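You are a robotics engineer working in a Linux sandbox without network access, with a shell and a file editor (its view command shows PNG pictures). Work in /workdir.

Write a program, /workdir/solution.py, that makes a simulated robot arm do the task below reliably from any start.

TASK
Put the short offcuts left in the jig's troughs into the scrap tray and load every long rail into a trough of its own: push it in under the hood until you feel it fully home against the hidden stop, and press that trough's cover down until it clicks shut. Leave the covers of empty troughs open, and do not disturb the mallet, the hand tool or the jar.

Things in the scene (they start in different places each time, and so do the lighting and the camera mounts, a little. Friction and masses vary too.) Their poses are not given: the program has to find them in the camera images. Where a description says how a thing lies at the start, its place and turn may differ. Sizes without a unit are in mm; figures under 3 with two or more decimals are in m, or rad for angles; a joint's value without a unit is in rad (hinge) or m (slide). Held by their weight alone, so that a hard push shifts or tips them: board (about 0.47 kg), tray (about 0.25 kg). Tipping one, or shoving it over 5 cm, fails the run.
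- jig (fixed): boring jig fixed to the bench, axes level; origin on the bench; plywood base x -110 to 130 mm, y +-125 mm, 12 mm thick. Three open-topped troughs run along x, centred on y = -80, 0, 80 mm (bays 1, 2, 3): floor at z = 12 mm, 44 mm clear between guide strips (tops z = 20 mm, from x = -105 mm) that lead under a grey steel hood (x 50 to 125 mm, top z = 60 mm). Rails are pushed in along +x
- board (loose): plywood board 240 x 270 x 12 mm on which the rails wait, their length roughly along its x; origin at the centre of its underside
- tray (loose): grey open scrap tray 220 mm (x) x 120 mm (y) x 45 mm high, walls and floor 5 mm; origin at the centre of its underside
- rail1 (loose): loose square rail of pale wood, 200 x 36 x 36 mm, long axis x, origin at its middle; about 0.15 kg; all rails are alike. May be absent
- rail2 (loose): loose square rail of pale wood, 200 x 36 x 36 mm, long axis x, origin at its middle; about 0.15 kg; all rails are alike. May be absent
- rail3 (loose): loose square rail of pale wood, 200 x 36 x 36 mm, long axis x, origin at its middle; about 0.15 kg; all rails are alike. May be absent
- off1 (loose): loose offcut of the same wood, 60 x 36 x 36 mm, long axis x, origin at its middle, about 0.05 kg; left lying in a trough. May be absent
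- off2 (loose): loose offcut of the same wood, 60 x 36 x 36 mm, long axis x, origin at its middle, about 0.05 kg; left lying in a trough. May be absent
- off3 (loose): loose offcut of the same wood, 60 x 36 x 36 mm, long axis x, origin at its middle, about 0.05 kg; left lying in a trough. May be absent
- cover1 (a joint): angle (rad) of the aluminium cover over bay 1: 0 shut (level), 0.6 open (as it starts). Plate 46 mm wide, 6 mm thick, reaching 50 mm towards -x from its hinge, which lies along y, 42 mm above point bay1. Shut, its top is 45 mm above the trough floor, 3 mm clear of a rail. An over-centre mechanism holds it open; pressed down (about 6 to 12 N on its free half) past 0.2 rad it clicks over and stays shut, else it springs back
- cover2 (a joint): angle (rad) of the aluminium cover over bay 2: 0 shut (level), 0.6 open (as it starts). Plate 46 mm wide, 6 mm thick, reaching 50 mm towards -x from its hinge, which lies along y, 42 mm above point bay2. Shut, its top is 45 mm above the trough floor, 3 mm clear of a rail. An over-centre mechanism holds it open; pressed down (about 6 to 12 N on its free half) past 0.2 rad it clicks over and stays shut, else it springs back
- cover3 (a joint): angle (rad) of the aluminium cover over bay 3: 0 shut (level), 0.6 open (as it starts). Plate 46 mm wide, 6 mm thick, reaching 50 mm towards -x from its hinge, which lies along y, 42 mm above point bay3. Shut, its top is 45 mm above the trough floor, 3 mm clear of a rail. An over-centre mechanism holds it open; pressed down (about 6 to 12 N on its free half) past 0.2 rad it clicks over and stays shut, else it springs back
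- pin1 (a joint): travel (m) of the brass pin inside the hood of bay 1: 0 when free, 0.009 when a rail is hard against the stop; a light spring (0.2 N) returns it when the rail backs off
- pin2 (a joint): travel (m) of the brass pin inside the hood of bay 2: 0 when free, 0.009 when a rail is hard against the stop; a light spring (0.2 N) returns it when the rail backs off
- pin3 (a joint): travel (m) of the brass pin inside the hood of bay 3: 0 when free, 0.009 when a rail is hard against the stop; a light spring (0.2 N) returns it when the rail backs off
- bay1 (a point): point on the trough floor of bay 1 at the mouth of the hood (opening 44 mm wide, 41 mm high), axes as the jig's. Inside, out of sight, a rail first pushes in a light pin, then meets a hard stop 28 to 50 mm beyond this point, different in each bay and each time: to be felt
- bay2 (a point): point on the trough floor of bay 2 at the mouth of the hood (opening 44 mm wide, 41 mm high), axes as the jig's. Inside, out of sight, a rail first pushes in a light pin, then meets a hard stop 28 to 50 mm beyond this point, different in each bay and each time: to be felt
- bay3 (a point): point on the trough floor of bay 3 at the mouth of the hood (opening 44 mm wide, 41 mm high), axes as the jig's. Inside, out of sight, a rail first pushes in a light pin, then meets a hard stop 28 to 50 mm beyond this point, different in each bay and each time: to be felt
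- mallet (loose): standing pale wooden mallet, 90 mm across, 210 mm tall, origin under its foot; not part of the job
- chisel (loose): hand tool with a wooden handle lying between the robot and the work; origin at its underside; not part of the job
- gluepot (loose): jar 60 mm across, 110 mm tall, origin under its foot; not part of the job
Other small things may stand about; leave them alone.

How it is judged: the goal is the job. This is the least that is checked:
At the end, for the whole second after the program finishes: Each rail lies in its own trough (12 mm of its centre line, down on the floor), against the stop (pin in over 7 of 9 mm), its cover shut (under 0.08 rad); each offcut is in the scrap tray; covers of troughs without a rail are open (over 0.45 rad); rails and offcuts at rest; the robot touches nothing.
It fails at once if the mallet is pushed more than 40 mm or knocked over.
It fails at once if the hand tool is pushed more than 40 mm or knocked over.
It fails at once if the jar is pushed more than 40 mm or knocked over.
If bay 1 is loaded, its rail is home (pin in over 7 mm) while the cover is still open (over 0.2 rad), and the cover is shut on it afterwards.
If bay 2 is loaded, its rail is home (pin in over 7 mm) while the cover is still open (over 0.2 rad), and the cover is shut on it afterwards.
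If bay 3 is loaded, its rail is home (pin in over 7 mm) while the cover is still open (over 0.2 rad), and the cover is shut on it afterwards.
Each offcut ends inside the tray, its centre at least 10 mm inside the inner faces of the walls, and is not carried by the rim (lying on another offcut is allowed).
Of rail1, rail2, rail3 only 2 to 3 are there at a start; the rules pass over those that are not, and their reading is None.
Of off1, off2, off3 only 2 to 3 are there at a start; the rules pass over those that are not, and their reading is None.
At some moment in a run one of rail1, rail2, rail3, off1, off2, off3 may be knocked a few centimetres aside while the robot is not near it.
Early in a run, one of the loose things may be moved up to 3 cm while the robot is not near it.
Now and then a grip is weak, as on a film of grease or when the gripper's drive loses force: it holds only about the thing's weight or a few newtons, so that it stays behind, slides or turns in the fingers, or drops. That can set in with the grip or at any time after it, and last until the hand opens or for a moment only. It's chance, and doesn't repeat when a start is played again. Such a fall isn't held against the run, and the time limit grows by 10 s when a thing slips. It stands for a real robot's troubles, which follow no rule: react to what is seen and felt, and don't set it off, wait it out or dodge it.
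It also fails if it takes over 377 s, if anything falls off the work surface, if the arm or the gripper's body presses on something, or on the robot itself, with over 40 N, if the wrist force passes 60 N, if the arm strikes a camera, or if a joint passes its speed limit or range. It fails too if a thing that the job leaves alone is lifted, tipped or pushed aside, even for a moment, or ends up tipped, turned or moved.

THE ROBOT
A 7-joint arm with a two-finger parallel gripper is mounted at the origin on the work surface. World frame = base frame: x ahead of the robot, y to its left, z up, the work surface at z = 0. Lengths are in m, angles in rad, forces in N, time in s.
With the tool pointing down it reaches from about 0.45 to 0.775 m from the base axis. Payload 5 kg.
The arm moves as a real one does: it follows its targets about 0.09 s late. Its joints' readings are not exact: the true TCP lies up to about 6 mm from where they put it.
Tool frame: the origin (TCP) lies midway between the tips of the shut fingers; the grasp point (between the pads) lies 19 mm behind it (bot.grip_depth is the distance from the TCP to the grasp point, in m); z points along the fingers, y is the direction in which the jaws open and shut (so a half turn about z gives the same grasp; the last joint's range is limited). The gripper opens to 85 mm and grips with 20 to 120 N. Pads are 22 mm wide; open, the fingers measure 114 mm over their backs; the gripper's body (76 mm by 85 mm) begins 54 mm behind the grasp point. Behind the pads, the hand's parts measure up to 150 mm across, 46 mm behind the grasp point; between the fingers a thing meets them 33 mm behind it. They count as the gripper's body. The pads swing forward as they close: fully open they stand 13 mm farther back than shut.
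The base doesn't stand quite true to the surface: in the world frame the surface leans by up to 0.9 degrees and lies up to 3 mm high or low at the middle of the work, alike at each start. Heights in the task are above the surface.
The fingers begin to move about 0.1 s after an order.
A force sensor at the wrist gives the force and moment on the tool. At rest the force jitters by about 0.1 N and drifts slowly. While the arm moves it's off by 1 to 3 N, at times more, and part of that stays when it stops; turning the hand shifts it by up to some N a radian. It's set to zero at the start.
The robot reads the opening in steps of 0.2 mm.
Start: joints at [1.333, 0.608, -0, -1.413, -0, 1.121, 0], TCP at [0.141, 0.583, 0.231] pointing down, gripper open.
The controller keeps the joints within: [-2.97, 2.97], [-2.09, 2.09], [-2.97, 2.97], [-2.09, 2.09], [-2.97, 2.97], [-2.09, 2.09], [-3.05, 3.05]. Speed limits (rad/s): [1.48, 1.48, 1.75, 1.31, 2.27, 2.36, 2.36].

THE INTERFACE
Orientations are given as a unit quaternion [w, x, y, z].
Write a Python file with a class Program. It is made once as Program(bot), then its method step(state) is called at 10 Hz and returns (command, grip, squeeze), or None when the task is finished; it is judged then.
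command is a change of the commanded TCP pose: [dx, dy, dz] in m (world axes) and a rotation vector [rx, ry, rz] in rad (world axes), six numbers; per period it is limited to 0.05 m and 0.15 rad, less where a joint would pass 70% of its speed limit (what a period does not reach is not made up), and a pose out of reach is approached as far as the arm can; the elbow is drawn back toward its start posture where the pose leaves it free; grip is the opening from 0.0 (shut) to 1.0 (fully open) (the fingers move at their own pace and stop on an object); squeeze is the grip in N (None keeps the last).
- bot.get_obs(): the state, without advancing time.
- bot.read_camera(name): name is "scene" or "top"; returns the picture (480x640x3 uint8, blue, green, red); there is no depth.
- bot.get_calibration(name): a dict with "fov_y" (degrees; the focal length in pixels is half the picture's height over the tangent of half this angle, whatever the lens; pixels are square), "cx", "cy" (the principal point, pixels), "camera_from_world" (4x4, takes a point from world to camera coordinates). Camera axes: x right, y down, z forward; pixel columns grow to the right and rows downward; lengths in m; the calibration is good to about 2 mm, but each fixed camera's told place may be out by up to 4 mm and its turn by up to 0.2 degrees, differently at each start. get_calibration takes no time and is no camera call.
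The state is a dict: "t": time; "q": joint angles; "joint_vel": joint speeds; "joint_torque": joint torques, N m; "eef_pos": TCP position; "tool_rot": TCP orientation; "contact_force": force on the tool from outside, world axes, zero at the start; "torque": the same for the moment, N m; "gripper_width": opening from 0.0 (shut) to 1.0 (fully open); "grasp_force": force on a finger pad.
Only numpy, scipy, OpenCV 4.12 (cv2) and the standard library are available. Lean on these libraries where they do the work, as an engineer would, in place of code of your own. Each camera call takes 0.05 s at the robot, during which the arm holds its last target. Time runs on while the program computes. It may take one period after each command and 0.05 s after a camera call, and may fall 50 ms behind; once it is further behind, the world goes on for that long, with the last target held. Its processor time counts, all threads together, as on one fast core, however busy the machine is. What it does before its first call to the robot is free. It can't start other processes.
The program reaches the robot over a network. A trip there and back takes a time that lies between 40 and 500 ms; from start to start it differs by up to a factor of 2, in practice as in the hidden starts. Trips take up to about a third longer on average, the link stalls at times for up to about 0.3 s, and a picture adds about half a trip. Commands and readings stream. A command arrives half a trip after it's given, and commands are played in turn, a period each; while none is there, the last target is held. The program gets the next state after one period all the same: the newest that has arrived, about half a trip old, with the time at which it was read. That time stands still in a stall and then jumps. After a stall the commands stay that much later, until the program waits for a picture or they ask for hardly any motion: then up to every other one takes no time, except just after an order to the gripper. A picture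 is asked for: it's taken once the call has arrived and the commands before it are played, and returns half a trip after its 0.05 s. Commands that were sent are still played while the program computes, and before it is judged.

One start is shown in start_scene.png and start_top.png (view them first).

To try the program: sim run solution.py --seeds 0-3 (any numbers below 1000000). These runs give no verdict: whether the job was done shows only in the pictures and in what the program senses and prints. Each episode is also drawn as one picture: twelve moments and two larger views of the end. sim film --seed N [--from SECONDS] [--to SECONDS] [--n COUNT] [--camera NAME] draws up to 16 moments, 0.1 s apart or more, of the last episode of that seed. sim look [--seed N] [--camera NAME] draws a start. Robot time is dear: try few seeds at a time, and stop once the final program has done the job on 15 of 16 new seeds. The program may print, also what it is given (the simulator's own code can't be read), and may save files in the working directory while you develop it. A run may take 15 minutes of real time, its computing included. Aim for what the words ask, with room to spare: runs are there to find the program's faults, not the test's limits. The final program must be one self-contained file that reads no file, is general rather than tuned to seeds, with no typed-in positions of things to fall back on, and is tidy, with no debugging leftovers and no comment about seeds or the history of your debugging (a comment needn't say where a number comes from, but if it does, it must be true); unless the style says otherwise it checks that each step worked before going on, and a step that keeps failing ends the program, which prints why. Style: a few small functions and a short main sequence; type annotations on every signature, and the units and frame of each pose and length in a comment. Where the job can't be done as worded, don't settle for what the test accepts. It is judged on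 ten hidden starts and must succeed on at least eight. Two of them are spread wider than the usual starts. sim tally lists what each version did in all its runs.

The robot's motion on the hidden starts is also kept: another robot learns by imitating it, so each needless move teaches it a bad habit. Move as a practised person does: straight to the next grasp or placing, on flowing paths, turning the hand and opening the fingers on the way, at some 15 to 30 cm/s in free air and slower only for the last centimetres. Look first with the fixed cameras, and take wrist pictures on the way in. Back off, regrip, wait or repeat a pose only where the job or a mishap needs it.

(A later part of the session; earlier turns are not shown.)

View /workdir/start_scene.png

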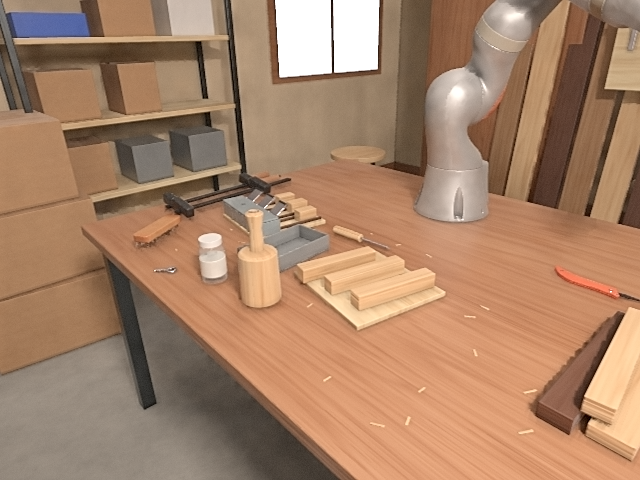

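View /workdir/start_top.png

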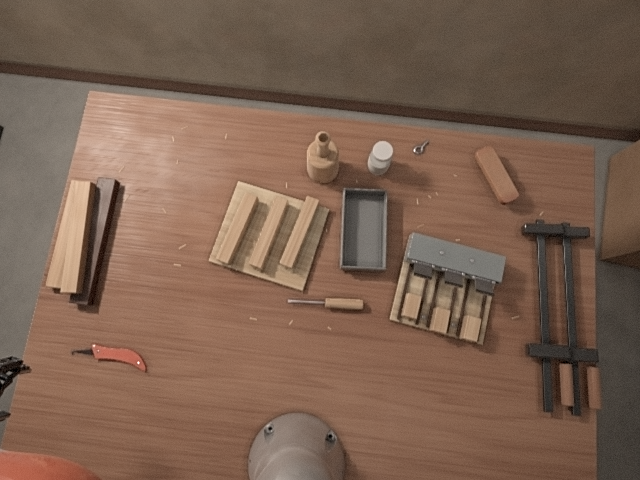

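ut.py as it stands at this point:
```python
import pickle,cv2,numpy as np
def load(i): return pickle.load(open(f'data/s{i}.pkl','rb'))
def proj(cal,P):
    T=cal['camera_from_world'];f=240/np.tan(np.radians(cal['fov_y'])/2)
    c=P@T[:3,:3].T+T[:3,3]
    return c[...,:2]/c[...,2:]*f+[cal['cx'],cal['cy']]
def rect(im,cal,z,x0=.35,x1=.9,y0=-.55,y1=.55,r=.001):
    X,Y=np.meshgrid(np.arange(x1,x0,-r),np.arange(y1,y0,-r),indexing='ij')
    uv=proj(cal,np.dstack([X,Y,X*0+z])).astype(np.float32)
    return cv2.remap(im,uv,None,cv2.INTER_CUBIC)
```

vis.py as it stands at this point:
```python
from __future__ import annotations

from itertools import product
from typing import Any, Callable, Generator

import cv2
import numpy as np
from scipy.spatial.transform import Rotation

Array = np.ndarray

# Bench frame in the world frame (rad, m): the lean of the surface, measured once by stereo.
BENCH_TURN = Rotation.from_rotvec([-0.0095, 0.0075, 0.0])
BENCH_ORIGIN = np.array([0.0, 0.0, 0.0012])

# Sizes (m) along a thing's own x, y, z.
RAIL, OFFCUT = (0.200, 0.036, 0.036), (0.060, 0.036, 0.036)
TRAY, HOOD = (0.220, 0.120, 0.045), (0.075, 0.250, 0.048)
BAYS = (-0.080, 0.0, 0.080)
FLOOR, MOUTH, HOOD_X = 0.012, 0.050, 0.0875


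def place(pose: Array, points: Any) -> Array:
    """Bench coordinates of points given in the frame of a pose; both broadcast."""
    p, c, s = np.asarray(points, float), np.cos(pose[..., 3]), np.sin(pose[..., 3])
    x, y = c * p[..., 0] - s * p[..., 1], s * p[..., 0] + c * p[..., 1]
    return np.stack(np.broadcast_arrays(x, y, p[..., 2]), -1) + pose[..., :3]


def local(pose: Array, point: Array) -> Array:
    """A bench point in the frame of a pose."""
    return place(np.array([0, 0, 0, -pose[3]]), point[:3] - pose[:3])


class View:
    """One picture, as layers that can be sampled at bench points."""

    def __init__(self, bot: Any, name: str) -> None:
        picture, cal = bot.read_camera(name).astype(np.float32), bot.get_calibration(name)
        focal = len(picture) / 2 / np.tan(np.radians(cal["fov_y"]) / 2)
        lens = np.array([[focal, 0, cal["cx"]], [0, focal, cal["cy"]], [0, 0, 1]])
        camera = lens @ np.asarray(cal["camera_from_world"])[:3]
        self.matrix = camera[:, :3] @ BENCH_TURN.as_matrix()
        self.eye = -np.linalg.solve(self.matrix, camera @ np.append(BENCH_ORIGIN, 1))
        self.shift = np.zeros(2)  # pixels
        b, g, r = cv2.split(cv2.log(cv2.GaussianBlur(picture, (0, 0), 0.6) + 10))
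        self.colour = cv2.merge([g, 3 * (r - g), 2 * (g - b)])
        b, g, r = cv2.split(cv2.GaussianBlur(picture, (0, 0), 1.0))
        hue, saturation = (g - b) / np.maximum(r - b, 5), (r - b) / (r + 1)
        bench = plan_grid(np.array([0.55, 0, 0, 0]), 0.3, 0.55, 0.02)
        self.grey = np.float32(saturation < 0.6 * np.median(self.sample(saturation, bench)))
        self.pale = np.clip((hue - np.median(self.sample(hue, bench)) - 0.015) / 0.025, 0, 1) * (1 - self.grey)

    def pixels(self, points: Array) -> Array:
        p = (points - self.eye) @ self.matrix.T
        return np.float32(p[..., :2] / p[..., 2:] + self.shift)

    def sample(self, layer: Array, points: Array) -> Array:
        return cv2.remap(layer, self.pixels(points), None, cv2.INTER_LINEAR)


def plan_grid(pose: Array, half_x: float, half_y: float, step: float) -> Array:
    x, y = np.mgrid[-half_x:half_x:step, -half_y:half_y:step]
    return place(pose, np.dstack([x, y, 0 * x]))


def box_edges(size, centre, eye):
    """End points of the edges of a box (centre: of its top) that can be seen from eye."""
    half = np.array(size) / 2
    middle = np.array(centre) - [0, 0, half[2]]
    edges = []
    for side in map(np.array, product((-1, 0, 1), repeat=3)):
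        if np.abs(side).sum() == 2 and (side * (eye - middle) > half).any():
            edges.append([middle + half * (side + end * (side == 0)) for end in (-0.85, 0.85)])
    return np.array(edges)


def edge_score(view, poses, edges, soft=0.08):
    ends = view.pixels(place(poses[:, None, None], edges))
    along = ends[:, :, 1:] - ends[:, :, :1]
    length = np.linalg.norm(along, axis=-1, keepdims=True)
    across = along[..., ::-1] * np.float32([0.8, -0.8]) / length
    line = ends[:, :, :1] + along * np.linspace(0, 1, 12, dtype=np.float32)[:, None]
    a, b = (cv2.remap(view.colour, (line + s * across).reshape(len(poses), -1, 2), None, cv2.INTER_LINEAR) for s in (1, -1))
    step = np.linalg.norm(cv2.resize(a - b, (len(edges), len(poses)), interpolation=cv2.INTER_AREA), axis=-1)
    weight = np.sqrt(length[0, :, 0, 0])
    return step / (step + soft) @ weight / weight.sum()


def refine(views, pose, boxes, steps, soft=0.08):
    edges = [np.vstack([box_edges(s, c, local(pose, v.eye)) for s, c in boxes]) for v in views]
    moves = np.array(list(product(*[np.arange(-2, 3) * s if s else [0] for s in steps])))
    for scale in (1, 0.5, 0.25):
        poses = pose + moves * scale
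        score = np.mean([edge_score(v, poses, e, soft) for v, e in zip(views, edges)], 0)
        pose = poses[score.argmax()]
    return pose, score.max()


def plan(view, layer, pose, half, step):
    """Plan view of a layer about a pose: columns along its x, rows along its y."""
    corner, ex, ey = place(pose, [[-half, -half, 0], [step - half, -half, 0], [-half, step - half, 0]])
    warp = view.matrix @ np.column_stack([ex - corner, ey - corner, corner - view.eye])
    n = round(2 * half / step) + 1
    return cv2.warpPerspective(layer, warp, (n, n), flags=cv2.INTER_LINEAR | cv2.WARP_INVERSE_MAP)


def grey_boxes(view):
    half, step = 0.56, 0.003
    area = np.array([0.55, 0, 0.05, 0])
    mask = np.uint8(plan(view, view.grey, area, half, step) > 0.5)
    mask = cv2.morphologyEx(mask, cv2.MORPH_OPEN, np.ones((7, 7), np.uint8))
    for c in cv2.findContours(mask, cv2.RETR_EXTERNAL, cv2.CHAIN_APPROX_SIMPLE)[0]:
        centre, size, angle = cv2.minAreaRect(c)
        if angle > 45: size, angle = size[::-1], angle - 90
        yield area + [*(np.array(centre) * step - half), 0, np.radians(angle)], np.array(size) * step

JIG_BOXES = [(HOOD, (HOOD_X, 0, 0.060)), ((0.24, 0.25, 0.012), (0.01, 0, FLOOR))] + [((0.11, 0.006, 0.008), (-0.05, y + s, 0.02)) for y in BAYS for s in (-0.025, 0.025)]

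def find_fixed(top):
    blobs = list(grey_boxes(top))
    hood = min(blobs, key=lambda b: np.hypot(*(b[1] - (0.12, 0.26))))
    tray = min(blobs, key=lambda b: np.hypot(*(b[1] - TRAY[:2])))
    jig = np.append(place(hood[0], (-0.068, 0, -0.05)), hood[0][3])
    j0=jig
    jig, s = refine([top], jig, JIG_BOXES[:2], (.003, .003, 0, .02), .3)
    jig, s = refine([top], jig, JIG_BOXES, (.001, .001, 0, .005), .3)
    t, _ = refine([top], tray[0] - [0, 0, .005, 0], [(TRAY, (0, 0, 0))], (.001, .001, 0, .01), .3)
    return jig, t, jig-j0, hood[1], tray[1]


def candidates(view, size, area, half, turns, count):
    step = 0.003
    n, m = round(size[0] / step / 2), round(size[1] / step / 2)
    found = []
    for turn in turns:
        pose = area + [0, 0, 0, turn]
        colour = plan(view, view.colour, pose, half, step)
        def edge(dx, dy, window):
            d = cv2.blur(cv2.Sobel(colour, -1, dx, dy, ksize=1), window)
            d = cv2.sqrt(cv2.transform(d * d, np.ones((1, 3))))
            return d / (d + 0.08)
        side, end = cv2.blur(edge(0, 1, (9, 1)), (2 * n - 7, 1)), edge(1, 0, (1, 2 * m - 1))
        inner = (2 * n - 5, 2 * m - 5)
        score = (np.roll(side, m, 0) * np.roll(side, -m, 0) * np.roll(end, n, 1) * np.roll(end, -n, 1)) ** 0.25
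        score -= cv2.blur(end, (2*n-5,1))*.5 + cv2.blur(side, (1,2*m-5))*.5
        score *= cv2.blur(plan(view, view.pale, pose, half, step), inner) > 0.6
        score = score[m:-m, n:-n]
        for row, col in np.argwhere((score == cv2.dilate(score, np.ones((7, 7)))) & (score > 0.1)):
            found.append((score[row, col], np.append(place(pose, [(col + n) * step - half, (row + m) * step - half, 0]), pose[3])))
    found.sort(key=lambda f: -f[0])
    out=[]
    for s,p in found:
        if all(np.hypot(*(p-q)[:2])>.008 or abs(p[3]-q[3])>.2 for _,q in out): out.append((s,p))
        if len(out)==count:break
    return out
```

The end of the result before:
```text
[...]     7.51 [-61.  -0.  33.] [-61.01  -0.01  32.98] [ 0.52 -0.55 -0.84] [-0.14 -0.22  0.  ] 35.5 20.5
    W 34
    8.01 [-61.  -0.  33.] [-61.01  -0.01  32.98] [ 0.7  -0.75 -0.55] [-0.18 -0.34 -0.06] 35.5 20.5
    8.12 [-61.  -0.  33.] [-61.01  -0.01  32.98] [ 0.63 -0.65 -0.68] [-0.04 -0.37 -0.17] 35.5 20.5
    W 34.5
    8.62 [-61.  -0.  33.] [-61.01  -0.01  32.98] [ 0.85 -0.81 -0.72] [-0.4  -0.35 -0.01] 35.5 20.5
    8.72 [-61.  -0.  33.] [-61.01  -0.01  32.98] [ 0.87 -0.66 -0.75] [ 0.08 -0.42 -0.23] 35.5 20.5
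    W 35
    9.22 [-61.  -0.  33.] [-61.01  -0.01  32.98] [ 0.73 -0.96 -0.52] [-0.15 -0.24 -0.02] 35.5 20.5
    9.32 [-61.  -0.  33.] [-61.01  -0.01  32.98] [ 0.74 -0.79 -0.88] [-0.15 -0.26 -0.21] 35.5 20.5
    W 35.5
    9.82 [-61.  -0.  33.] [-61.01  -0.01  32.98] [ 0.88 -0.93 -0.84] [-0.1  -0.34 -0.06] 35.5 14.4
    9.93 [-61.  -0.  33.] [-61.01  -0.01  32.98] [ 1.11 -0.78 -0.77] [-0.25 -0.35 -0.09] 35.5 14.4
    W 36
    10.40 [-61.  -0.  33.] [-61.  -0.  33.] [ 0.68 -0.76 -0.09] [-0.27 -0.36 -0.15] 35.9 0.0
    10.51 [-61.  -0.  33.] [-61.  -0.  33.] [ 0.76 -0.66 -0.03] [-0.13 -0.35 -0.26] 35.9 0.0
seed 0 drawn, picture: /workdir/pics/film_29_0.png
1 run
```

```bash
cd /workdir; cat > solution.py <<'E'
"""Clear the offcuts out of the jig, load the rails and shut their covers.

Units are m, rad, N and s. Unless a comment says otherwise, positions are in the
bench frame: the world frame, tilted so that the work surface is z = 0.
A pose is [x, y, z, yaw, pitch]; a positive pitch dips the pose's x axis.
The pose of a box is that of the middle of its top face. The pose of the hand is
that of the TCP, with the fingers pointing down and closing along the pose's y.

The arm is stiff and its readings come late, so a move that ends on something hard
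never commands more than LEAD beyond the last measured position.
"""
from collections import deque
from itertools import product
from typing import Any, Callable, Generator, Iterator, NamedTuple, Optional, Sequence

import cv2
import numpy as np
from scipy.ndimage import convolve1d
from scipy.optimize import linprog
from scipy.spatial.transform import Rotation

Array = np.ndarray
Size = tuple[float, float, float]  # m, along a box's own x, y, z
Box = tuple[Array, Size]
Order = tuple[Array, float, float]
Steps = Generator[Order, None, Any]

# The bench frame in the world frame: the lean of the surface, measured by stereo.
BENCH_TURN = Rotation.from_rotvec([-0.0095, 0.0075, 0.0])
BENCH_ORIGIN = np.array([0.0, 0.0, 0.0012])
WORK_AREA, WORK_HALF = np.array([0.55, 0.0, 0.0, 0.0, 0.0]), 0.58  # square that is searched

SIDE = 0.036
RAIL, OFFCUT = (0.200, SIDE, SIDE), (0.060, SIDE, SIDE)
TRAY, BOARD = (0.220, 0.120, 0.045), (0.240, 0.270, 0.012)
TRAY_WALL = 0.005
MALLET = ((0.045, 0.01, 0.10), (0.014, 0.13, 0.20))  # head and handle: radius, z from, z to

# Jig frame. Parts are (middle of the top face, size).
BAYS = (-0.080, 0.0, 0.080)  # y
FLOOR, PLAY = 0.012, 0.004  # z of a trough's floor; room on either side of a piece
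NEAREST_STOP, FARTHEST_STOP = 0.078, 0.100  # x
HINGE, COVER_LIP = np.array([0.050, 0.0, 0.054]), np.array([-0.048, 0.0, 0.007])  # lip: from hinge, shut
COVER_OPEN = 0.6
HOOD = ((0.0875, 0.0, 0.060), (0.075, 0.250, 0.048))
BASE = ((0.010, 0.0, FLOOR), (0.240, 0.250, FLOOR))
STRIPS = [((-0.050, y + s, 0.020), (0.110, 0.006, 0.008)) for y in BAYS for s in (-0.025, 0.025)]
COVERS = [((0.029, y, 0.088), (0.042, 0.046, 0.034)) for y in BAYS]

# The arm (world frame) and the gripper.
SHOULDER, UPPER_ARM, FOREARM, WRIST_TO_TCP = np.array([0.0, 0.0, 0.36]), 0.42, 0.40, 0.30
MIN_SPAN, MAX_SPAN = 0.420, 0.805  # shoulder to wrist
FINGERS_DOWN = Rotation.from_rotvec([np.pi, 0.0, 0.0])
STROKE, FINGER = 0.085, 0.015  # full opening; thickness of a finger
GRIP_DEPTH, LET_GO = 0.019, 0.048  # TCP below the top of a piece; opening that frees it
SIDE_STIFFNESS, LEAD = 8500.0, 0.0026  # N/m; m
TRAVEL_Z = 0.130
FAST, BRISK, SLOW = 0.28, 0.18, 0.07  # m/s
TRIES = 4


class GiveUp(Exception):
    """The job cannot go on; the message says why."""


# ---------------------------------------------------------------- geometry

def place(pose: Array, points: Any) -> Array:
    """Bench coordinates of points given in the level frame of a pose; both broadcast."""
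    p, c, s = np.asarray(points, float), np.cos(pose[..., 3]), np.sin(pose[..., 3])
    x, y = c * p[..., 0] - s * p[..., 1], s * p[..., 0] + c * p[..., 1]
    return np.stack(np.broadcast_arrays(x, y, p[..., 2]), -1) + pose[..., :3]


def local(pose: Array, points: Array) -> Array:
    """Bench points in the level frame of a pose."""
    return place(np.array([0, 0, 0, -pose[3]]), points[..., :3] - pose[:3])


def attitude(pose: Array) -> Rotation:
    return Rotation.from_euler("ZY", pose[..., 3:])


def shifted(pose: Array, by: Any, yaw: float = 0.0, pitch: float = 0.0) -> Array:
    """A pose moved along its own axes and then turned."""
    return pose + np.append(attitude(pose).apply(by), [yaw, pitch])


def at_height(pose: Array, z: float) -> Array:
    return np.array([*pose[:2], z, *pose[3:]])


def patch(pose: Array, length: float, width: float, step: float) -> Array:
    """A level grid of bench points centred on a pose."""
    x, y = np.meshgrid(*[np.linspace(-s / 2, s / 2, round(s / step) + 1) for s in (length, width)])
    return place(pose, np.dstack([x, y, 0 * x]))


def heights(boxes: Sequence[Box], points: Array) -> Array:
    """Height of the tallest box, or of the bench, at each point."""
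    return np.max([pose[2] * (np.abs(local(pose, points))[..., :2] <= np.divide(size[:2], 2)).all(-1)
                   for pose, size in boxes], 0)


def wrist(hand: Array) -> Array:
    """The vector from shoulder to wrist (world axes) for one or more hand poses."""
    point = hand[..., :3] + attitude(hand).apply([0, 0, WRIST_TO_TCP])
    return BENCH_TURN.apply(point) + BENCH_ORIGIN - SHOULDER


def least_pitch(hand_at: Callable[[float], Array], start: float = 0.0) -> float:
    """The smallest pitch at which a hand pose is not too near the base to be reached."""
    pitches = start + np.arange(0, 0.32, 0.02)
    return next((p for p in pitches if np.linalg.norm(wrist(hand_at(p))) > MIN_SPAN + 0.003), pitches[-1])


# ---------------------------------------------------------------- vision

class View:
    """One picture, as layers that can be sampled at bench points."""

    def __init__(self, bot: Any, name: str) -> None:
        picture, cal = bot.read_camera(name).astype(np.float32), bot.get_calibration(name)
        focal = len(picture) / 2 / np.tan(np.radians(cal["fov_y"]) / 2)
        lens = np.array([[focal, 0, cal["cx"]], [0, focal, cal["cy"]], [0, 0, 1]])
        camera = lens @ np.asarray(cal["camera_from_world"])[:3]
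        self.matrix = camera[:, :3] @ BENCH_TURN.as_matrix()
        self.eye = -np.linalg.solve(self.matrix, camera @ np.append(BENCH_ORIGIN, 1))
        b, g, r = cv2.split(cv2.log(cv2.GaussianBlur(picture, (0, 0), 0.6) + 10))
        self.colour = cv2.merge([g, 3 * (r - g), 2 * (g - b)])  # log brightness and two tints
        b, g, r = cv2.split(cv2.GaussianBlur(picture, (0, 0), 1.0))
        hue, saturation = (g - b) / np.maximum(r - b, 5), (r - b) / (r + 1)
        bench = patch(WORK_AREA, WORK_HALF, 2 * WORK_HALF, 0.02)
        self.grey = np.float32(saturation < 0.55 * np.median(self.sample(saturation, bench)))
        yellowness = hue - np.median(self.sample(hue, bench))
        self.pale = np.clip((yellowness - 0.01) / 0.025, 0, 1) * (1 - self.grey)

    def pixels(self, points: Array) -> Array:
        p = (points - self.eye) @ self.matrix.T
        return np.float32(p[..., :2] / p[..., 2:])

    def sample(self, layer: Array, points: Array) -> Array:
        return cv2.remap(layer, self.pixels(points), None, cv2.INTER_LINEAR)

    def plan(self, layer: Array, pose: Array, half: Array, step: float) -> Array:
        """A layer seen from straight above, +-half about a pose: columns along its x, rows along its y."""
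        corner, along, across = place(pose, np.append(-half, 0) + step * np.eye(3, k=-1))
        warp = self.matrix @ np.column_stack([along - corner, across - corner, corner - self.eye])
        shape = [round(2 * h / step) + 1 for h in half]
        return cv2.warpPerspective(layer, warp, shape, flags=cv2.INTER_LINEAR | cv2.WARP_INVERSE_MAP)


def blobs(view: View, layer: Array, z: float) -> Iterator[tuple[Array, Array]]:
    """Pose and (x, y) size of each solid patch of a layer, taken to lie at height z."""
    area, step = at_height(WORK_AREA, z), 0.003
    mask = np.uint8(view.plan(layer, area, np.full(2, WORK_HALF), step) > 0.5)
    mask = cv2.morphologyEx(mask, cv2.MORPH_OPEN, np.ones((5, 5), np.uint8))
    for contour in cv2.findContours(mask, cv2.RETR_EXTERNAL, cv2.CHAIN_APPROX_SIMPLE)[0]:
        centre, size, angle = cv2.minAreaRect(contour)
        if angle > 45:
            size, angle = size[::-1], angle - 90
        offset = np.append(np.multiply(centre, step) - WORK_HALF, 0)
        yield shifted(area, offset, np.radians(angle)), np.multiply(size, step)


def find_blob(view: View, layer: Array, z: float, size: Sequence[float], slack: float) -> Optional[Array]:
    """Pose of the patch nearest to an (x, y) size, if one comes within slack of it."""
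    misfits = [(np.hypot(*(extent - size[:2])), pose) for pose, extent in blobs(view, layer, z)]
    return min([(slack, None), *misfits], key=lambda m: m[0])[1]


def box_edges(top: Sequence[float], size: Size, eye: Array) -> list[Array]:
    """End points of the edges of a box that face the eye; all in the frame of the box's owner."""
    half = np.divide(size, 2)
    middle = np.subtract(top, [0, 0, half[2]])
    return [middle + half * (side + np.outer([-0.85, 0.85], side == 0))
            for side in map(np.array, product((-1, 0, 1), repeat=3))
            if np.abs(side).sum() == 2 and (side * (eye - middle) > half).any()]


def edge_score(view: View, ends: Array, contrast: float) -> Array:
    """How plainly (0 to 1) each set of edges shows; ends is sets x edges x 2 x 3."""
    ends = view.pixels(ends)
    along = ends[:, :, 1:] - ends[:, :, :1]
    length = np.linalg.norm(along, axis=-1, keepdims=True) + 1e-6
    across = along[..., ::-1] * np.float32([0.8, -0.8]) / length
    line = ends[:, :, :1] + along * np.linspace(0, 1, 12, dtype=np.float32)[:, None]
    left, right = (cv2.remap(view.colour, side.reshape(len(ends), -1, 2), None, cv2.INTER_LINEAR)
                   for side in (line + across, line - across))
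    jump = np.linalg.norm(cv2.resize(left - right, ends.shape[1::-1], interpolation=cv2.INTER_AREA), axis=-1)
    return np.average(jump / (jump + contrast), 1, np.sqrt(length[:, :, 0, 0]))


def refine(view: View, pose: Array, parts: Sequence[tuple], contrast: float) -> Array:
    """The nearby pose at which the edges of a thing's parts fit the picture best."""
    edges = np.array([edge for part in parts for edge in box_edges(*part, local(pose, view.eye))])
    moves = np.array(list(product(range(-2, 3), range(-2, 3), [0], np.arange(-2, 3) / edges.max(), [0])))
    for step in (0.002, 0.001, 0.0004):
        poses = pose + moves * step
        pose = poses[edge_score(view, place(poses[:, None, None], edges), contrast).argmax()]
    return pose


def face_scores(view: View, size: Size, pose: Array, reach: float) -> Iterator[tuple[float, Array]]:
    """Likely top faces within reach of a pose, at its yaw: pale, four-edged and even along the grain."""
    step = 0.003
    n, m, r = (round(length / step) for length in (size[0] / 2, size[1] / 2, reach))
    half = np.array([n + r + 2, m + r + 2]) * step
    colour = view.plan(view.colour, pose, half, step)
    along = cv2.blur(cv2.Sobel(colour, -1, 1, 0, ksize=1), (1, 2 * m - 3))
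    across = cv2.blur(cv2.Sobel(colour, -1, 0, 1, ksize=1), (9, 1))
    end, side = (1 - 0.08 / (0.08 + cv2.sqrt(cv2.transform(d * d, np.ones((1, 3))))) for d in (along, across))
    side = cv2.blur(side, (2 * n - 7, 1))
    score = np.abs(np.roll(side, m, 0) * np.roll(side, -m, 0) * np.roll(end, n, 1) * np.roll(end, -n, 1)) ** 0.25
    score -= 25 * cv2.blur(np.minimum(np.abs(along[..., 0]), 0.04), (2 * n - 5, 1))
    score *= cv2.blur(view.plan(view.pale, pose, half, step), (2 * n - 5, 2 * m - 5)) > 0.5
    score = score[m + 2:-m - 2, n + 2:-n - 2]
    for row, col in np.argwhere((score == cv2.dilate(score, np.ones((7, 7)))) & (score > 0.1)):
        yield score[row, col], shifted(pose, [(col - r) * step, (row - r) * step, 0])


def find_faces(view: View, size: Size, about: Array, reach: float, turn: float) -> list[tuple[float, Array]]:
    """Score and pose of the separate top faces within reach and turn of a pose, best first."""
    step = 0.009 / size[0]
    yaws = step * np.arange(-round(turn / step), round(turn / step) + 1)
    found = [face for yaw in yaws for face in face_scores(view, size, about + [0, 0, 0, yaw, 0], reach)]
    kept: list[tuple[float, Array]] = []
    for score, pose in sorted(found, key=lambda face: -face[0]):
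        if not any(overlap((pose, size), (other, size)) for _, other in kept):
            kept.append((score, pose))
    return kept


def overlap(a: Box, b: Box) -> bool:
    """Whether a good part of box a, seen from above, lies within box b."""
    return np.mean(heights([b], patch(a[0], *a[1][:2], 0.009)) > 0) > 0.25


def find_mallet(views: Sequence[View]) -> Array:
    """Foot of the upright whose outline, head and handle, shows best in all the views."""
    feet = patch(shifted(WORK_AREA, (0.15, 0, 0)), 0.45, 0.8, 0.007).reshape(-1, 3)
    score = np.ones(len(feet))
    for view in views:
        side = np.cross(feet - view.eye, [0, 0, 1])
        side /= np.linalg.norm(side, axis=1, keepdims=True)
        ends = [[feet + s * radius * side + [0, 0, z] for z in span] for radius, *span in MALLET for s in (-1, 1)]
        score *= edge_score(view, np.moveaxis(ends, 2, 0), 0.08)
    return feet[score.argmax()]
E
cat > tv.py <<'E'
from ut import load
from solution import *
import time,sys
cv2.setNumThreads(1)
np.set_printoptions(precision=3,suppress=True,linewidth=200)
class B:
    def __init__(s,d):s.d=d
    def read_camera(s,n):return s.d[n]
    def get_calibration(s,n):return s.d[n+'_cal']
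def draw(im,v,pose,parts,col,k=2):
    for c,s in parts:
        for e in v.pixels(place(pose,box_edges(c,s,local(pose,v.eye)))):
            e=np.int32(((e+.5)*k-.5)*16);cv2.line(im,tuple(e[0]),tuple(e[1]),col,1,cv2.LINE_AA,4)
NR=[3,2,2,3,3,2,3,3,3,3,3,3, 3,2,3,3,2,3,3,3,3,3,2,3];NO=[3,2,2,2,2,2,3,3,2,2,3,2, 3,2,3,2,2,3,3,3,3,3,2,3]
if __name__=='__main__':
  O=[]
  for i in range(24):
    d=load(i);T=[time.process_time()];top=View(B(d),'top');sc=View(B(d),'scene');T+=[time.process_time()]
    jig=shifted(find_blob(top,top.grey,.06,(.11,.255),.04),(-.073,0,-.06))
    jig=refine(top,refine(top,jig,[HOOD,BASE],.3),[HOOD,BASE]+STRIPS,.3)
    tray=find_blob(top,top.grey,.045,TRAY,.02);board=find_blob(top,top.pale,.012,BOARD,.3);T+=[time.process_time()]
    m=find_mallet([top,sc]);T+=[time.process_time()]
    print(i,jig,m,[s for p,s in blobs(top,top.pale,.012) if s.min()>.1],[s for p,s in blobs(top,top.grey,.045) if .2<s[0]<.25])
    im=cv2.resize(d['top'],None,fx=2,fy=2,interpolation=cv2.INTER_CUBIC)
    draw(im,top,np.r_[m,0,0],[((0,0,.1),(.07,.07,.1))],(255,0,0));draw(im,top,tray,[((0,0,0),TRAY)],(255,0,0))
    for size,area,half,turns,N in((RAIL,at_height(board,.048),.14,.9,NR[i]),(OFFCUT,shifted(jig,(-.05,0,.048)),.11,.3,NO[i])):
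        K=find_faces(top,size,area,half,turns);T+=[time.process_time()];o=''
        for j,(s,p) in enumerate(K[:5]):
            q=refine(top,p,[((0,0,0),size)],.08)
            o+=(' | ' if j==N else ' ')+f'{s:.2f}({top.sample(top.colour,patch(p,size[0]-.012,.024,.003)).mean((0,1))[1]:.2f})'+(str(np.r_[local(p,q)[:2]*1e3,(q-p)[3]*57].round()) if j<N else '')
            draw(im,top,q,[((0,0,0),size)],(0,255,0) if j<N else (0,0,255))
        print('   ',N,o)
    O.append(im[220:720,230:1070])
  print(np.diff(T))
  for h in range(4):cv2.imwrite(f'v{h}.png',np.vstack([np.hstack(O[h*6+j*2:h*6+j*2+2]) for j in range(3)]))
E
OMP_NUM_THREADS=1 python3 tv.py
```

View /workdir/v3.png

```text
0 [ 0.571  0.272  0.    -0.15   0.   ] [0.791 0.147 0.   ] [array([0.173, 0.264]), array([0.256, 0.283])] [array([0.22 , 0.121])]
    3  0.67(0.58)[1. 0. 0.] 0.59(0.59)[-0. -4.  0.] 0.56(0.61)[ 0. -1. -1.] | 0.29(0.53) 0.18(0.49)
    3  0.72(0.58)[-1. -1. -6.] 0.69(0.58)[ -2.   0. -10.] 0.58(0.61)[-2.  0. -2.] | 0.43(0.41) 0.33(0.54)
1 [ 0.504 -0.229  0.     0.136  0.   ] [0.813 0.098 0.   ] [array([0.261, 0.287]), array([0.185, 0.1  ]), array([0.173, 0.268]), array([0.105, 1.161])] [array([0.222, 0.12 ])]
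    2  0.65(0.54)[-1. -1. -1.] 0.56(0.48)[ 0.  0. -0.] | 0.22(0.42) 0.13(0.38) 0.12(0.41)
    2  0.73(0.55)[ 0. -0. 11.] 0.49(0.52)[ 0. -2. 10.] | 0.37(0.46) 0.30(0.71) 0.27(0.39)
2 [ 0.507  0.289  0.    -0.127  0.   ] [0.784 0.028 0.   ] [array([0.169, 0.262]), array([0.269, 0.285])] [array([0.216, 0.12 ])]
    2  0.69(0.61)[-1. -1.  0.] 0.53(0.58)[-5. -3. -0.] | 0.18(0.55) 0.18(0.58) 0.14(0.48)
    2  0.73(0.54)[-2.  0. -6.] 0.67(0.56)[-2.  0.  2.] | 0.58(0.41) 0.30(0.52) 0.29(0.58)
3 [ 0.535 -0.147  0.     0.031  0.   ] [0.784 0.014 0.   ] [array([0.256, 0.285]), array([0.172, 0.266])] [array([0.219, 0.12 ])]
    3  0.61(0.49)[-1.  2. -1.] 0.57(0.47)[-4. -2. -1.] 0.56(0.50)[ 2. -1. -1.] | 0.39(0.60) 0.32(0.65)
    2  0.75(0.48)[-1.  0.  1.] 0.68(0.50)[ 1. -6.  3.] | 0.32(0.52) 0.27(0.43) 0.27(0.52)
4 [ 0.492  0.267 -0.    -0.118  0.   ] [0.749 0.049 0.   ] [array([0.174, 0.267]), array([0.268, 0.287])] [array([0.213, 0.117]), array([0.207, 1.161])]
    3  0.66(0.58)[-2.  1.  0.] 0.59(0.58)[ 5. -1.  1.] 0.49(0.59)[-2. -3.  1.] | 0.24(0.43) 0.23(0.51)
    2  0.70(0.51)[-2. -4.  0.] 0.70(0.54)[-1. -1. -8.] | 0.40(0.49) 0.29(0.63) 0.29(0.38)
5 [ 0.46  -0.282  0.    -0.063  0.   ] [0.848 0.084 0.   ] [array([0.262, 0.285]), array([0.17 , 0.261])] [array([0.219, 0.12 ])]
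    2  0.57(0.45)[-4. -2.  2.] 0.47(0.45)[-1. -0.  2.] | 0.26(0.48) 0.17(0.56) 0.13(0.39)
    2  0.74(0.46)[ 3. -2.  1.] 0.73(0.46)[ 1. -2. -6.] | 0.43(0.61) 0.39(0.42) 0.35(0.54)
6 [ 0.543  0.234  0.    -0.032  0.   ] [0.735 0.056 0.   ] [array([0.164, 0.258]), array([0.258, 0.279]), array([0.12 , 1.161])] [array([0.218, 0.119])]
    3  0.67(0.53)[-0.  0.  1.] 0.67(0.55)[ 0. -2.  1.] 0.56(0.57)[ 1.  1. -0.] | 0.16(0.57)
    3  0.76(0.56)[-0.  2.  0.] 0.70(0.53)[1. 1. 9.] 0.68(0.54)[ 1.  2. -3.] | 0.34(0.54) 0.22(0.65)
7 [ 0.541 -0.271  0.    -0.072  0.   ] [0.777 0.056 0.   ] [array([0.275, 0.282]), array([0.172, 0.262])] [array([0.219, 0.12 ]), array([0.204, 1.161])]
    3  0.73(0.56)[ 1.  2. -1.] 0.60(0.48)[-1. -3.  0.] 0.58(0.52)[-3. -1. -1.] | 0.35(0.67) 0.26(0.55)
    3  0.65(0.65)[ 3.  1. -1.] 0.62(0.58)[-1.  4.  6.] 0.59(0.58)[-2. -0.  6.] | 0.41(0.49) 0.41(0.69)
8 [0.499 0.369 0.    0.085 0.   ] [0.805 0.021 0.   ] [array([0.173, 0.263]), array([0.254, 0.287])] [array([0.221, 0.123])]
    3  0.68(0.50)[-2. -3. -1.] 0.60(0.58)[-4. -3.  1.] 0.54(0.61)[ 2. -5. -1.] | 0.26(0.56)
    2  0.75(0.51)[  1.   0. -10.] 0.74(0.48)[-1.  0.  1.] | 0.45(0.49) 0.30(0.36) 0.30(0.41)
9 [ 0.516 -0.243  0.     0.086  0.   ] [0.756 0.042 0.   ] [array([0.271, 0.288]), array([0.174, 0.267])] [array([0.217, 0.119])]
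    3  0.65(0.61)[-1. -0.  0.] 0.61(0.59)[ 0. -0. -0.] 0.61(0.59)[ 0. -2.  1.] | 0.24(0.52) 0.15(0.41)
    2  0.68(0.62)[-0. -2. -6.] 0.66(0.60)[ 1. -2. -6.] | 0.29(0.49) 0.25(0.44) 0.25(0.59)
10 [ 0.503  0.289  0.    -0.118  0.   ] [0.813 0.028 0.   ] [array([0.171, 0.264]), array([0.252, 0.285])] [array([0.216, 0.117]), array([0.201, 1.161])]
    3  0.58(0.57)[-1. -5. -2.] 0.53(0.58)[-2. -1. -2.] 0.53(0.59)[ 1. -2. -2.] | 0.35(0.58) 0.12(0.53)
    3  0.72(0.54)[ 1. -1. -1.] 0.66(0.53)[0. 1. 2.] 0.66(0.56)[-2. -1. -8.] | 0.39(0.68) 0.31(0.47)
11 [ 0.476  0.354  0.    -0.14   0.   ] [0.763 0.014 0.   ] [array([0.167, 0.262]), array([0.263, 0.283])] [array([0.218, 0.122]), array([0.207, 1.161])]
    3  0.71(0.58)[-2.  1.  1.] 0.65(0.61)[ 3.  1. -1.] 0.62(0.61)[ 5. -1. -1.] | 0.12(0.70) 0.11(0.63)
    2  0.74(0.56)[-0. -1.  6.] 0.69(0.54)[  1.   1. -10.] | 0.35(0.37) 0.29(0.68) 0.29(0.53)
12 [ 0.425 -0.333  0.    -0.094  0.   ] [0.791 0.028 0.   ] [array([0.267, 0.283]), array([0.172, 0.266])] [array([0.22 , 0.121]), array([0.204, 1.161])]
    3  0.63(0.52)[-2.  0. -0.] 0.55(0.53)[1. 3. 3.] 0.49(0.48)[0. 1. 3.] | 0.28(0.44) 0.14(0.42)
    3  0.68(0.55)[-1. -1. 10.] 0.67(0.51)[-0. -2.  2.] 0.62(0.53)[ 1. -1. 10.] | 0.30(0.50) 0.25(0.50)
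13 [ 0.429 -0.279  0.    -0.062  0.   ] [0.777 0.028 0.   ] [array([0.252, 0.283]), array([0.169, 0.259])] [array([0.218, 0.118])]
    2  0.48(0.51)[-2. -3. -1.] 0.41(0.67)[ 2.  2. -2.] | 0.39(0.53) 0.25(0.58) 0.13(0.49)
    2  0.68(0.53)[  0.  -2. -10.] 0.68(0.56)[ 1. -2. -8.] | 0.26(0.65) 0.26(0.56) 0.24(0.57)
14 [ 0.448 -0.347  0.     0.115  0.   ] [0.834 0.091 0.   ] [array([0.266, 0.286]), array([0.17 , 0.265])] [array([0.222, 0.122])]
    3  0.69(0.49)[-2.  1.  3.] 0.65(0.49)[-1.  1.  1.] 0.65(0.49)[-5.  0.  1.] | 0.26(0.51) 0.25(0.59)
    3  0.70(0.52)[  0.  -3. -10.] 0.68(0.50)[-1.  1.  8.] 0.61(0.54)[ 2. -0. -1.] | 0.22(0.54) 0.17(0.59)
15 [ 0.529  0.214 -0.    -0.138  0.   ] [0.805 0.077 0.   ] [array([0.175, 0.262]), array([0.254, 0.284])] [array([0.204, 0.117]), array([0.204, 1.161])]
    3  0.64(0.54)[-1. -3. -1.] 0.61(0.51)[-1. -0. -1.] 0.55(0.53)[-0. -2.  0.] | 0.20(0.52) 0.17(0.47)
    2  0.70(0.47)[ 2. -0. -1.] 0.64(0.47)[-1.  0. -6.] | 0.36(0.48) 0.33(0.47) 0.28(0.58)
16 [ 0.443 -0.384  0.    -0.045  0.   ] [0.749 0.063 0.   ] [array([0.258, 0.285]), array([0.171, 0.264])] [array([0.221, 0.12 ]), array([0.207, 1.161])]
    2  0.58(0.49)[ 2. -1. -1.] 0.57(0.51)[-2.  0. -2.] | 0.16(0.38) 0.14(0.42) 0.13(0.38)
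    2  0.71(0.50)[-0. -0.  1.] 0.67(0.53)[ 0. -4. -9.] | 0.67(0.51) 0.26(0.56) 0.25(0.58)
17 [ 0.572  0.209  0.    -0.041  0.   ] [0.798 0.084 0.   ] [array([0.173, 0.264]), array([0.259, 0.286])] [array([0.22 , 0.121]), array([0.204, 1.161])]
    3  0.69(0.50)[ 0. -2. -1.] 0.68(0.51)[ 1. -3.  0.] 0.64(0.50)[ 1. -0.  1.] | 0.20(0.45) 0.16(0.48)
    3  0.72(0.50)[0. 2. 3.] 0.71(0.47)[1. 2. 6.] 0.63(0.48)[-1. -1.  3.] | 0.42(0.56) 0.35(0.59)
18 [ 0.477 -0.248  0.    -0.116  0.   ] [0.756 0.105 0.   ] [array([0.261, 0.282]), array([0.17 , 0.259]), array([0.123, 1.161])] [array([0.222, 0.12 ])]
    3  0.66(0.44)[-3. -1. -1.] 0.54(0.43)[ 1. -4. -1.] 0.48(0.44)[-1.  1.  0.] | 0.22(0.48) 0.15(0.64)
    3  0.68(0.45)[-1. -2. 10.] 0.65(0.46)[ 1. -2. 10.] 0.61(0.45)[-6. -1.  1.] | 0.33(0.54) 0.32(0.69)
19 [ 0.528 -0.237  0.    -0.123  0.   ] [0.784 0.063 0.   ] [array([0.257, 0.288]), array([0.176, 0.268])] [array([0.211, 0.115])]
    3  0.65(0.55)[-2. -1. -1.] 0.60(0.55)[-2.  1. -3.] 0.55(0.56)[-0.  4.  0.] | 0.38(0.57) 0.29(0.49)
    3  0.67(0.50)[ -3.   0. -10.] 0.63(0.54)[ 2. -1.  9.] 0.44(0.35)[ -6.   5. -11.] | 0.32(0.61) 0.26(0.48)
20 [ 0.455 -0.377  0.     0.011  0.   ] [0.749 0.007 0.   ] [array([0.264, 0.29 ]), array([0.171, 0.267])] [array([0.219, 0.122]), array([0.201, 1.161])]
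    3  0.70(0.46)[-2.  1.  0.] 0.63(0.49)[-1.  2.  0.] 0.51(0.48)[-3. -3. -1.] | 0.23(0.60) 0.22(0.48)
    3  0.60(0.51)[ 1. -2.  8.] 0.59(0.50)[-1.  1. -0.] 0.49(0.55)[-0. -2. -1.] | 0.33(0.59) 0.27(0.50)
21 [ 0.576  0.199  0.    -0.123  0.   ] [0.784 0.056 0.   ] [array([0.176, 0.267]), array([0.261, 0.29 ]), array([0.117, 1.161])] [array([0.21 , 0.118])]
    3  0.61(0.59)[-1. -3.  1.] 0.60(0.58)[ 0. -0.  0.] 0.58(0.60)[-5.  1.  2.] | 0.19(0.52) 0.15(0.53)
    3  0.69(0.55)[ 1.  0. -8.] 0.66(0.55)[-2.  0.  1.] 0.65(0.57)[-2.  1. -9.] | 0.42(0.64) 0.34(0.64)
22 [ 0.492 -0.285  0.     0.049  0.   ] [0.763 0.084 0.   ] [array([0.259, 0.285]), array([0.165, 0.102]), array([0.17 , 0.263])] [array([0.219, 0.117]), array([0.201, 1.161])]
    2  0.41(0.47)[-0.  2.  0.] 0.28(0.55)[-2. -0.  4.] | 0.13(0.40)
    2  0.67(0.45)[-0. -1. -1.] 0.55(0.50)[-6. -1. -2.] | 0.39(0.48) 0.27(0.44) 0.27(0.47)
23 [ 0.493  0.323 -0.    -0.124  0.   ] [0.784 0.028 0.   ] [array([0.169, 0.268]), array([0.263, 0.288])] [array([0.218, 0.122]), array([0.201, 1.161])]
    3  0.62(0.49)[-4. -1.  0.] 0.55(0.46)[-1.  2. -1.] 0.53(0.46)[-3.  1.  1.] | 0.23(0.49) 0.11(0.52)
    3  0.74(0.45)[ 0. -1. -6.] 0.72(0.44)[ 0. -1. -2.] 0.56(0.48)[ 1. -3.  0.] | 0.40(0.36) 0.33(0.45)
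[0.045 0.048 0.1   0.152 0.093]
```

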